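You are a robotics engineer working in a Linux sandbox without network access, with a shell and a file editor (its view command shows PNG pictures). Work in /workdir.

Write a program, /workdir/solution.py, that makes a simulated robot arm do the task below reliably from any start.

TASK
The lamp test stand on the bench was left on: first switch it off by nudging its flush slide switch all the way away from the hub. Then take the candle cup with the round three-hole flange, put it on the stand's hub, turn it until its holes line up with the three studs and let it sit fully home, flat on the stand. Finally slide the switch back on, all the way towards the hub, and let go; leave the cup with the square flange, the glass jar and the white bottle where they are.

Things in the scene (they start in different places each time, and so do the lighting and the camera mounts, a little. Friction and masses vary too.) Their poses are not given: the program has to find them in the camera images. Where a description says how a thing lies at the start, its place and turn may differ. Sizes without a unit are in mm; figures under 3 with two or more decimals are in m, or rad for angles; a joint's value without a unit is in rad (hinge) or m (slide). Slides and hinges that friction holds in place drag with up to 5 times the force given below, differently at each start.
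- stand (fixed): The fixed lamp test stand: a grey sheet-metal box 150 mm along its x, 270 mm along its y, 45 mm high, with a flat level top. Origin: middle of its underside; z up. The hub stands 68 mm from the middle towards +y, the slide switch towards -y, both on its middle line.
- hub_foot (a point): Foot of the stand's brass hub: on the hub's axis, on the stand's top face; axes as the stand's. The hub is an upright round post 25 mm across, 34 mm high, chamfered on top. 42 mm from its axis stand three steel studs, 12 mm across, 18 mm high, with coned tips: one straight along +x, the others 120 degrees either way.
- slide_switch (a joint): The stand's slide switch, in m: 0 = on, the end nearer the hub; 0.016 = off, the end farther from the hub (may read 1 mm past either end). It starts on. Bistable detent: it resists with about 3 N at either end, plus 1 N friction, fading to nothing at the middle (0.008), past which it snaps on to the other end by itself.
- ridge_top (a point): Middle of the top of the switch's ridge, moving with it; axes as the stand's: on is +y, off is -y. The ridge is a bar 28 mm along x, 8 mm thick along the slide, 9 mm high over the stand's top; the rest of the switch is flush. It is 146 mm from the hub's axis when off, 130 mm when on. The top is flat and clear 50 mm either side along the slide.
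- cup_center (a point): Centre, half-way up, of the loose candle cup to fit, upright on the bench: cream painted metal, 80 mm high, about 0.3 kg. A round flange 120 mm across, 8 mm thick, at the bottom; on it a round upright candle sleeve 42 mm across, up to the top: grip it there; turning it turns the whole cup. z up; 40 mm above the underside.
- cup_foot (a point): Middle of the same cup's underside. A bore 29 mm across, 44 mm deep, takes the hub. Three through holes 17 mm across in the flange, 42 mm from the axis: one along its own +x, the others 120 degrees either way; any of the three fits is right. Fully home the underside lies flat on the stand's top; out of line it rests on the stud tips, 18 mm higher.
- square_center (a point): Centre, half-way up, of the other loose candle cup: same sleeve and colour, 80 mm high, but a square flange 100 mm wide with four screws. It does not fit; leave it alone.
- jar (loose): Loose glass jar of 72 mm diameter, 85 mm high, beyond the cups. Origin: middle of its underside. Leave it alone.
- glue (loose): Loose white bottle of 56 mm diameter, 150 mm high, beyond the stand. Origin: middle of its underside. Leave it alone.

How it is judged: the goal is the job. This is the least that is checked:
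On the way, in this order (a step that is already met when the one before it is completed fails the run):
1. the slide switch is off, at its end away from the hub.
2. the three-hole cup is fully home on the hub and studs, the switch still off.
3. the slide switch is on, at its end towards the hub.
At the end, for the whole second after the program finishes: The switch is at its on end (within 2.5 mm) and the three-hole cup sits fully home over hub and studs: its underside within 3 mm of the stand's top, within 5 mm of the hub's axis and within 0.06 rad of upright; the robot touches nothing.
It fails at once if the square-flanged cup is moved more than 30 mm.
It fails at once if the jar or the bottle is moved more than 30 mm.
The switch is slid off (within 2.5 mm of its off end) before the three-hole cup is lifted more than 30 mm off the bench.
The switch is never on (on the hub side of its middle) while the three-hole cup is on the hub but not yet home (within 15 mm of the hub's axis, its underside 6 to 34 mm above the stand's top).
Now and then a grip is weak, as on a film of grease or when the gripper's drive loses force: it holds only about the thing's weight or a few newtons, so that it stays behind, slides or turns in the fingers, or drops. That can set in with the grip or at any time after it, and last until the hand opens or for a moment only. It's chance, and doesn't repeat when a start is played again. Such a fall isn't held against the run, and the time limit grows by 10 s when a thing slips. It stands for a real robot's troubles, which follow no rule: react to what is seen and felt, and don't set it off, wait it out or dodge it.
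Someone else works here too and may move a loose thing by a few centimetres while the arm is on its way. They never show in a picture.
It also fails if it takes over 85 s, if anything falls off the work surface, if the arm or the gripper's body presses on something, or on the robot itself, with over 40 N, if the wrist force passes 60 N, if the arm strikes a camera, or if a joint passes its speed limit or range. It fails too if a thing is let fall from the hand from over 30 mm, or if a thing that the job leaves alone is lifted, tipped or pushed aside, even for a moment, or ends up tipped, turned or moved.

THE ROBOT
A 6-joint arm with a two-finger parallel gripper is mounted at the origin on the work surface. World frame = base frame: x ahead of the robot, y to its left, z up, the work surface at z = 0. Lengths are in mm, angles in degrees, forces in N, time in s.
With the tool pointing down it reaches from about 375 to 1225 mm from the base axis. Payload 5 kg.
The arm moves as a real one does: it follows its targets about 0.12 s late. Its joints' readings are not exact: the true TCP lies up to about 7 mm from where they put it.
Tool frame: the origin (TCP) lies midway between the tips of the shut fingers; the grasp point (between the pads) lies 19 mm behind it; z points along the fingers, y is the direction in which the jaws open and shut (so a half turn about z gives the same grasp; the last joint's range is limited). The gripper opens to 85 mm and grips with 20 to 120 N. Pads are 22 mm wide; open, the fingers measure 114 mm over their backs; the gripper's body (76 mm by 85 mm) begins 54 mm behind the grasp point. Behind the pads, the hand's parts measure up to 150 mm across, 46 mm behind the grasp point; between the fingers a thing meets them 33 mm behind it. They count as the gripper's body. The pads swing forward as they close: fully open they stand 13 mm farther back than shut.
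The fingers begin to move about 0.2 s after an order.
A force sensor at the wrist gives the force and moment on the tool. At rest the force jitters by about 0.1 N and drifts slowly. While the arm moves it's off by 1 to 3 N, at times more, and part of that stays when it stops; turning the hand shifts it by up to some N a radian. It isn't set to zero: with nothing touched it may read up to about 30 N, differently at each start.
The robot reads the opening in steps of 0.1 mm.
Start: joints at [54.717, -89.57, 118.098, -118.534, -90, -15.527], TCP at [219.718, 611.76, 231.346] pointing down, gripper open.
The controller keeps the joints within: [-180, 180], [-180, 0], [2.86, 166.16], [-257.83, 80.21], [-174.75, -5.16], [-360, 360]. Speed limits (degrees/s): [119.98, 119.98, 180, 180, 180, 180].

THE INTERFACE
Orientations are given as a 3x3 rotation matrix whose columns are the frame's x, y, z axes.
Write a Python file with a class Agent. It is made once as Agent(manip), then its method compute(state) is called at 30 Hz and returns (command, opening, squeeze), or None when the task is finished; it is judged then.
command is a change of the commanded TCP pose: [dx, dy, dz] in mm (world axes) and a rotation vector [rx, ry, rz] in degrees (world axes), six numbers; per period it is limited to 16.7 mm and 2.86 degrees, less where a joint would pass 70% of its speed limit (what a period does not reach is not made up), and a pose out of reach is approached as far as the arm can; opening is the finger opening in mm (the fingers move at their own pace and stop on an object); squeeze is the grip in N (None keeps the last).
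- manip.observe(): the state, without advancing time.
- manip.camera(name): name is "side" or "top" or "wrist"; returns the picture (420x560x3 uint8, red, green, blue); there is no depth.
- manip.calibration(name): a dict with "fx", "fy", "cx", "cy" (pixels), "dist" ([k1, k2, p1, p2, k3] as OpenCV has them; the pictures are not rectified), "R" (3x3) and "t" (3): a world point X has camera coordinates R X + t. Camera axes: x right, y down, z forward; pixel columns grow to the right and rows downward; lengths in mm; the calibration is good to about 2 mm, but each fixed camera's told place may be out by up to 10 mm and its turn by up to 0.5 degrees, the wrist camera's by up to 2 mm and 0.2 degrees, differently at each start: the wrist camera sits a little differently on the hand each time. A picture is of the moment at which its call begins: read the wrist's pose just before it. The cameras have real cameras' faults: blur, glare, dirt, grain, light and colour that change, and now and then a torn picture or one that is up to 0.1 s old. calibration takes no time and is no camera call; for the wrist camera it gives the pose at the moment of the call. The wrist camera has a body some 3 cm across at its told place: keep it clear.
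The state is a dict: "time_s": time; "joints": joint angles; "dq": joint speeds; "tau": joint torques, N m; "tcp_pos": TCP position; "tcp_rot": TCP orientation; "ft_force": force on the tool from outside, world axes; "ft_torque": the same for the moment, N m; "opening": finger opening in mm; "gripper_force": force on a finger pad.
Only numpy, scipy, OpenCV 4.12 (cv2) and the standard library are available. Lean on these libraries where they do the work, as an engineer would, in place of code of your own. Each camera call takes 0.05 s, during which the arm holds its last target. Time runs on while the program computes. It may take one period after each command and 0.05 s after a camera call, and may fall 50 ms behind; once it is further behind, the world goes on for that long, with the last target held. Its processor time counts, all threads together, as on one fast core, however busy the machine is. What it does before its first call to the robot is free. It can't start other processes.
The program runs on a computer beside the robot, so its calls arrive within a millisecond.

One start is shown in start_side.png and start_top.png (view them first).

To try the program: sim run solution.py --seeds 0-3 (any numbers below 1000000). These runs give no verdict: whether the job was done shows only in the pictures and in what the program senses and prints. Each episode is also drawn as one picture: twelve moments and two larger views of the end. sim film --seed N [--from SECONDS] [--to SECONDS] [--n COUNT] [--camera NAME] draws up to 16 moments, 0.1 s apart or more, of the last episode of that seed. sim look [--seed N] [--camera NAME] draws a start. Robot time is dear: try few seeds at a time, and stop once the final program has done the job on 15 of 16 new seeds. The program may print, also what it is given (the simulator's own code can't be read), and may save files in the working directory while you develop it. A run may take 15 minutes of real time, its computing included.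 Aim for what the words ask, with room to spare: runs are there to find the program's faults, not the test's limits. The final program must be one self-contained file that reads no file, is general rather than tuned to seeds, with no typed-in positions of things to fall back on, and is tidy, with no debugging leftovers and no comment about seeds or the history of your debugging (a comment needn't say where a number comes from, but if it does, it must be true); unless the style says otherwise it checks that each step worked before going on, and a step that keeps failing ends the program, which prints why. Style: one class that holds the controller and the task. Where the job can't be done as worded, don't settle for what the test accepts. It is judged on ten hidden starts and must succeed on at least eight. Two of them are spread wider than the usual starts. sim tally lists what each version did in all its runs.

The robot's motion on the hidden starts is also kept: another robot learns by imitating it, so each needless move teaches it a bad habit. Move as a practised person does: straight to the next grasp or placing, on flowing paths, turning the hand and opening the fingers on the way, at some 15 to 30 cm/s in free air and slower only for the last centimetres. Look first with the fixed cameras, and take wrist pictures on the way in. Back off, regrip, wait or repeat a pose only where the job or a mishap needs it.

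View /workdir/start_side.png

View /workdir/start_top.png

```bash
cd /workdir; ls -la; sim --help; sim run --help; sim look --help; sim film --help; nproc; python3 -V
```

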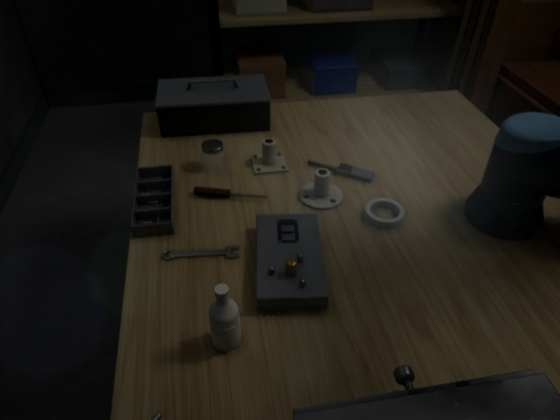

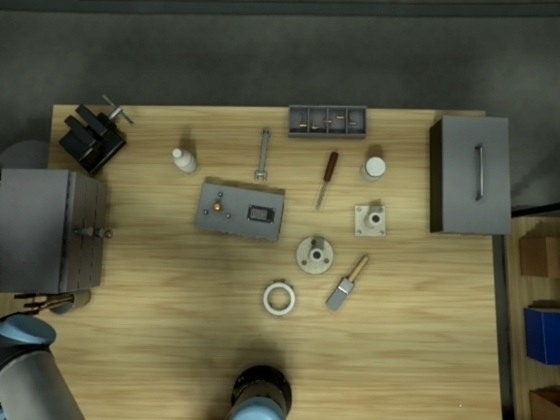

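```text
total 480
drwxr-xr-x  3 agent agent   4096 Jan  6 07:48 .
drwxr-xr-x 23 root  root    4096 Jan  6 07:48 ..
drwxr-xr-x  2 agent agent   4096 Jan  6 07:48 pics
-rw-r--r--  1 agent agent 226528 Jan  1  1970 start_side.png
-rw-r--r--  1 agent agent 246689 Jan  1  1970 start_top.png
usage: sim [-h] {run,look,film,tally} ...

positional arguments:
  {run,look,film,tally}

options:
  -h, --help            show this help message and exit
usage: sim run [-h] [--seeds SEEDS] [--film] program

positional arguments:
  program

options:
  -h, --help     show this help message and exit
  --seeds SEEDS
  --film
usage: sim look [-h] [--seed SEED] [--camera CAMERA]

options:
  -h, --help       show this help message and exit
  --seed SEED
  --camera CAMERA
usage: sim film [-h] [--seed SEED] [--from START] [--to STOP] [--n N]
                [--camera CAMERA]

options:
  -h, --help       show this help message and exit
  --seed SEED
  --from START
  --to STOP
  --n N
  --camera CAMERA
4
Python 3.13.15
```

```bash
cd /workdir; mkdir -p data; cat > cap.py <<'E'
import numpy as np, cv2, pickle, time, os
class Agent:
    def __init__(s, m):
        s.m=m
    def compute(s, st):
        d={'st':st}
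        for n in ['top','side','wrist']:
            d[n]=(s.m.camera(n), s.m.calibration(n))
        k=len([f for f in os.listdir('/workdir/data') if f.startswith('s')])
        pickle.dump(d,open(f'/workdir/data/s{k}.pkl','wb'))
        np.set_printoptions(precision=4,suppress=True)
        if k==0:
            print(st)
        for n in ['top','side','wrist']: 
            c=d[n][1]
            if k==0: print(n,c)
            print(n,-np.array(c['R']).T@c['t'])
        return None
E
time sim run cap.py --seeds 0-3; ls data pics; sim tally
```

```text
seed 0: ran (1.45 s)
  peaks (forces smoothed over 0.04 s; joint_speed as a share of its limit): {'wrist_N': 0.03, 'joint_speed': 0.0}
  printed:
    top [ 446.2387  -70.6078 1213.2444]
    side [732.2941 810.1136 796.8188]
    wrist [246.3266 686.1699 374.0224]
seed 1: ran (1.45 s)
  peaks (forces smoothed over 0.04 s; joint_speed as a share of its limit): {'wrist_N': 0.03, 'joint_speed': 0.0}
  printed:
    top [ 440.6512  -48.4219 1191.9562]
    side [748.8839 807.1326 793.122 ]
    wrist [246.3267 686.1697 374.0203]
seed 2: ran (1.45 s)
  peaks (forces smoothed over 0.04 s; joint_speed as a share of its limit): {'wrist_N': 0.03, 'joint_speed': 0.0}
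  printed:
    {'time_s': 0.0, 'joints': array([  54.7176,  -89.5704,  118.0981, -118.5335,  -90.0003,  -15.527 ]), 'dq': array([-0.045 , -0.0656,  0.0783,  0.0919,  0.0613, -0.1122]), 'tau': array([  0.0032, -42.3543, -41.2797,  -4.0925,   0.0048,  -0.0031]), 'tcp_pos': array([219.7159, 611.7593, 231.3446]), 'tcp_rot': array([[ 0.338 ,  0.9411,  0.0001],
           [ 0.9411, -0.338 ,  0.0001],
           [ 0.0001,  0.    , -1.    ]]), 'ft_force': array([-0.1639, -1.4339, -5.8491]), 'ft_torque': array([ 0.0498,  0.081 , -0.0202]), 'gripper_force': 0.0, 'opening': 85.44}
    top {'fx': 372.89000000000004, 'fy': 372.89000000000004, 'cx': 279.5, 'cy': 209.5, 'dist': array([-0.05,  0.06,  0.  ,  0.  ,  0.  ]), 'R': array([[ 0.0017, -0.9995, -0.0317],
           [-0.9916,  0.0024, -0.1292],
           [ 0.1292,  0.0316, -0.9911]]), 't': array([ -41.7775,  593.1867, 1132.424 ])}
    top [ 441.9767  -78.9934 1197.6713]
    side {'fx': 468.57124999999996, 'fy': 468.57124999999996, 'cx': 279.5, 'cy': 209.5, 'dist': array([0., 0., 0., 0., 0.]), 'R': array([[-0.9892,  0.1463,  0.0114],
           [ 0.0841,  0.6288, -0.773 ],
           [-0.1202, -0.7637, -0.6343]]), 't': array([ 597.905 ,   42.1423, 1223.6429])}
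    side [734.9897 820.5068 801.9519]
    wrist {'fx': 378.74666666666667, 'fy': 379.75, 'cx': 279.5, 'cy': 209.5, 'dist': array([-0.0665,  0.06  ,  0.    ,  0.    ,  0.    ]), 'R': array([[ 0.9415, -0.3371, -0.0008],
           [-0.3205, -0.8957,  0.3082],
           [-0.1046, -0.2899, -0.9513]]), 't': array([ -0.2885, 578.2815, 580.5076])}
    wrist [246.3279 686.1718 374.0179]
seed 3: ran (1.45 s)
  peaks (forces smoothed over 0.04 s; joint_speed as a share of its limit): {'wrist_N': 0.03, 'joint_speed': 0.0}
  printed:
    top [ 470.4164  -82.2596 1229.7374]
    side [749.6219 824.4556 791.5017]
    wrist [246.327  686.1706 374.021 ]
4 run
data:
s0.pkl
s1.pkl
s2.pkl
s3.pkl

pics:
version 1, cap.py: 4 runs, on seeds 0-3; peak wrist force 0 N, highest fall 0 mm, largest shift of a thing to be left alone 0 mm
The program as it stands hasn't run.

real	0m7.939s
user	0m0.043s
sys	0m0.009s
```

```bash
cd /workdir; sim look --seed 5; sim look --seed 5 --camera top; ls -la pics; python3 -c "
import pickle,cv2,numpy as np
rows=[]
for k in range(4):
    d=pickle.load(open(f'data/s{k}.pkl','rb'))
    rows.append(np.hstack([d[n][0] for n in ['top','side','wrist']]))
cv2.imwrite('v.png',np.vstack(rows)[:,:,::-1])
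"
```

View /workdir/v.png

```text
picture: /workdir/pics/look_1.png
picture: /workdir/pics/look_2.png
total 532
drwxr-xr-x 2 agent agent   4096 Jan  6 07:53 .
drwxr-xr-x 4 agent agent   4096 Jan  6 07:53 ..
-rw-r--r-- 1 agent agent 279184 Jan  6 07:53 look_1.png
-rw-r--r-- 1 agent agent 252269 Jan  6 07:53 look_2.png
```

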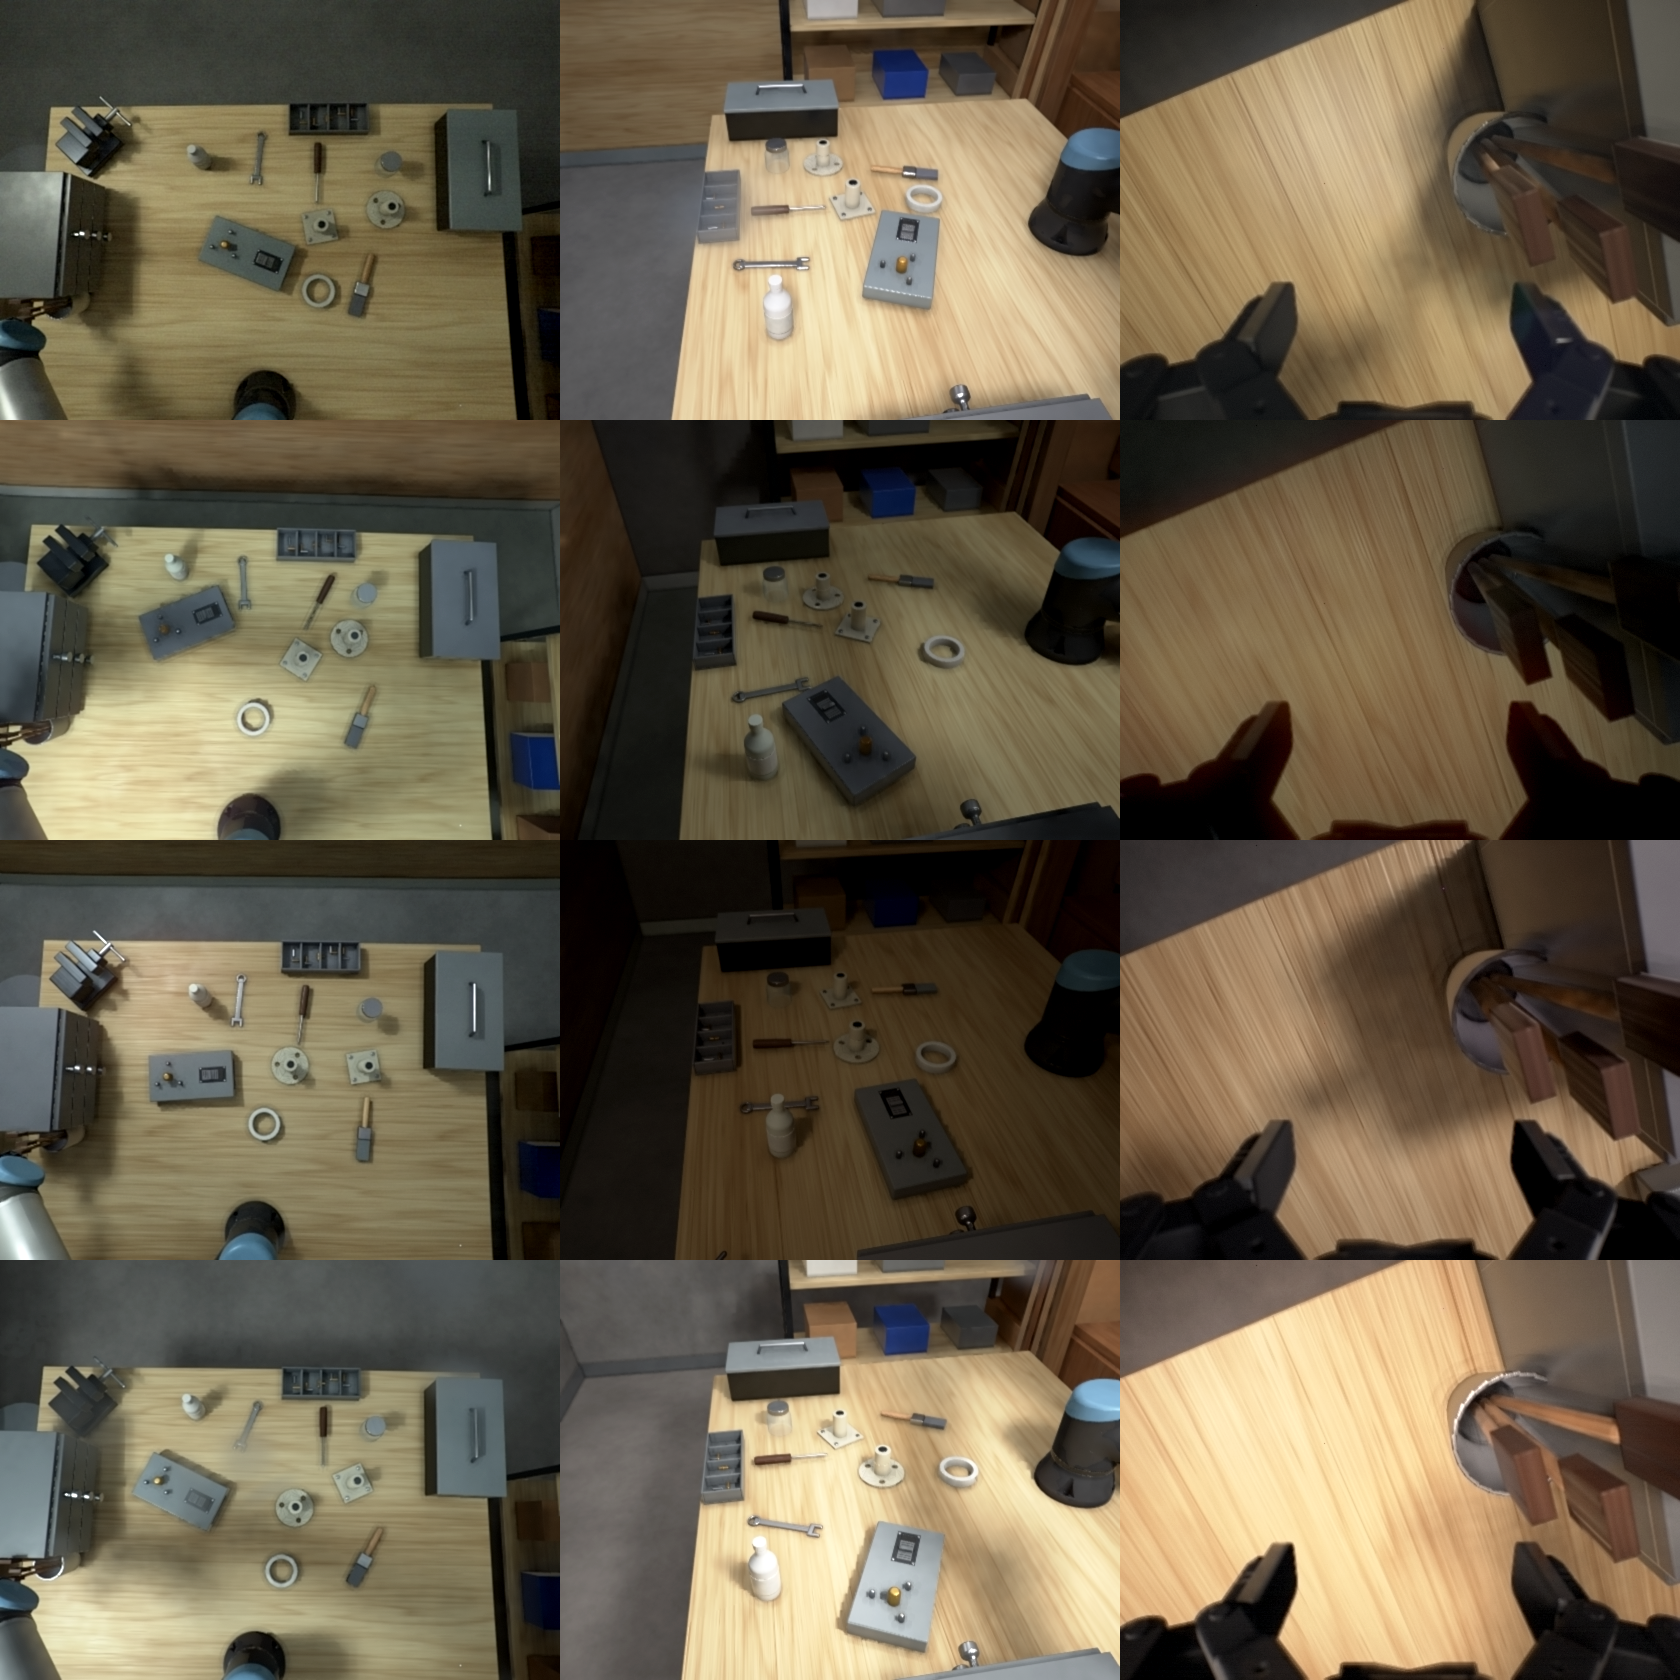

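```bash
cd /workdir; cat > util.py <<'E'
import pickle,cv2,numpy as np
np.set_printoptions(precision=2,suppress=True,linewidth=160)
def K(c): return np.array([[c['fx'],0,c['cx']],[0,c['fy'],c['cy']],[0,0,1]])
def proj(c,X):
    X=np.asarray(X,float); P=X@np.array(c['R']).T+c['t']; x=P[...,0]/P[...,2]; y=P[...,1]/P[...,2]
    r=x*x+y*y; d=c['dist']; f=1+d[0]*r+d[1]*r*r+d[4]*r**3
    return np.stack([c['fx']*x*f+c['cx'],c['fy']*y*f+c['cy']],-1)
def ray(c,uv):
    p=cv2.undistortPoints(np.array([[uv]],float),K(c),np.array(c['dist']))[0,0]
    R=np.array(c['R']); return -R.T@c['t'],R.T@np.r_[p,1]
def back(c,uv,z):
    o,d=ray(c,uv); return o+d*(z-o[2])/d[2]
def tri(c1,u1,c2,u2):
    o1,d1=ray(c1,u1);o2,d2=ray(c2,u2)
    s=np.linalg.lstsq(np.c_[d1,-d2],o2-o1,rcond=None)[0]
    return o1+s[0]*d1,o2+s[1]*d2
def rect(im,c,x0,x1,y0,y1,z,res):
    X,Y=np.meshgrid(np.arange(x1,x0,-res),np.arange(y1,y0,-res),indexing='ij')
    uv=proj(c,np.stack([X,Y,X*0+z],-1)).astype(np.float32)
    return cv2.remap(im,uv[...,0],uv[...,1],cv2.INTER_CUBIC)
E
python3 -c "
from util import *
rows=[]
for k in range(4):
    d=pickle.load(open(f'data/s{k}.pkl','rb'))
    rows.append(rect(*d['top'],330,880,-480,380,30,1))
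cv2.imwrite('v.png',np.vstack([np.hstack(rows[:2]),np.hstack(rows[2:])])[:,:,::-1])
d=pickle.load(open(f'data/s3.pkl','rb'))
cv2.imwrite('v2.png',np.hstack([cv2.resize(d['top'][0][:,:280],None,fx=3,fy=3,interpolation=cv2.INTER_CUBIC),cv2.resize(d['side'][0][:,200:500],None,fx=3,fy=3,interpolation=cv2.INTER_CUBIC)])[:,:,::-1])
"; sim look --seed 5 --camera xx
```

View /workdir/v.png

View /workdir/v2.png

View /workdir/pics/look_1.png

```text
refused: cameras: side, top, wrist
```

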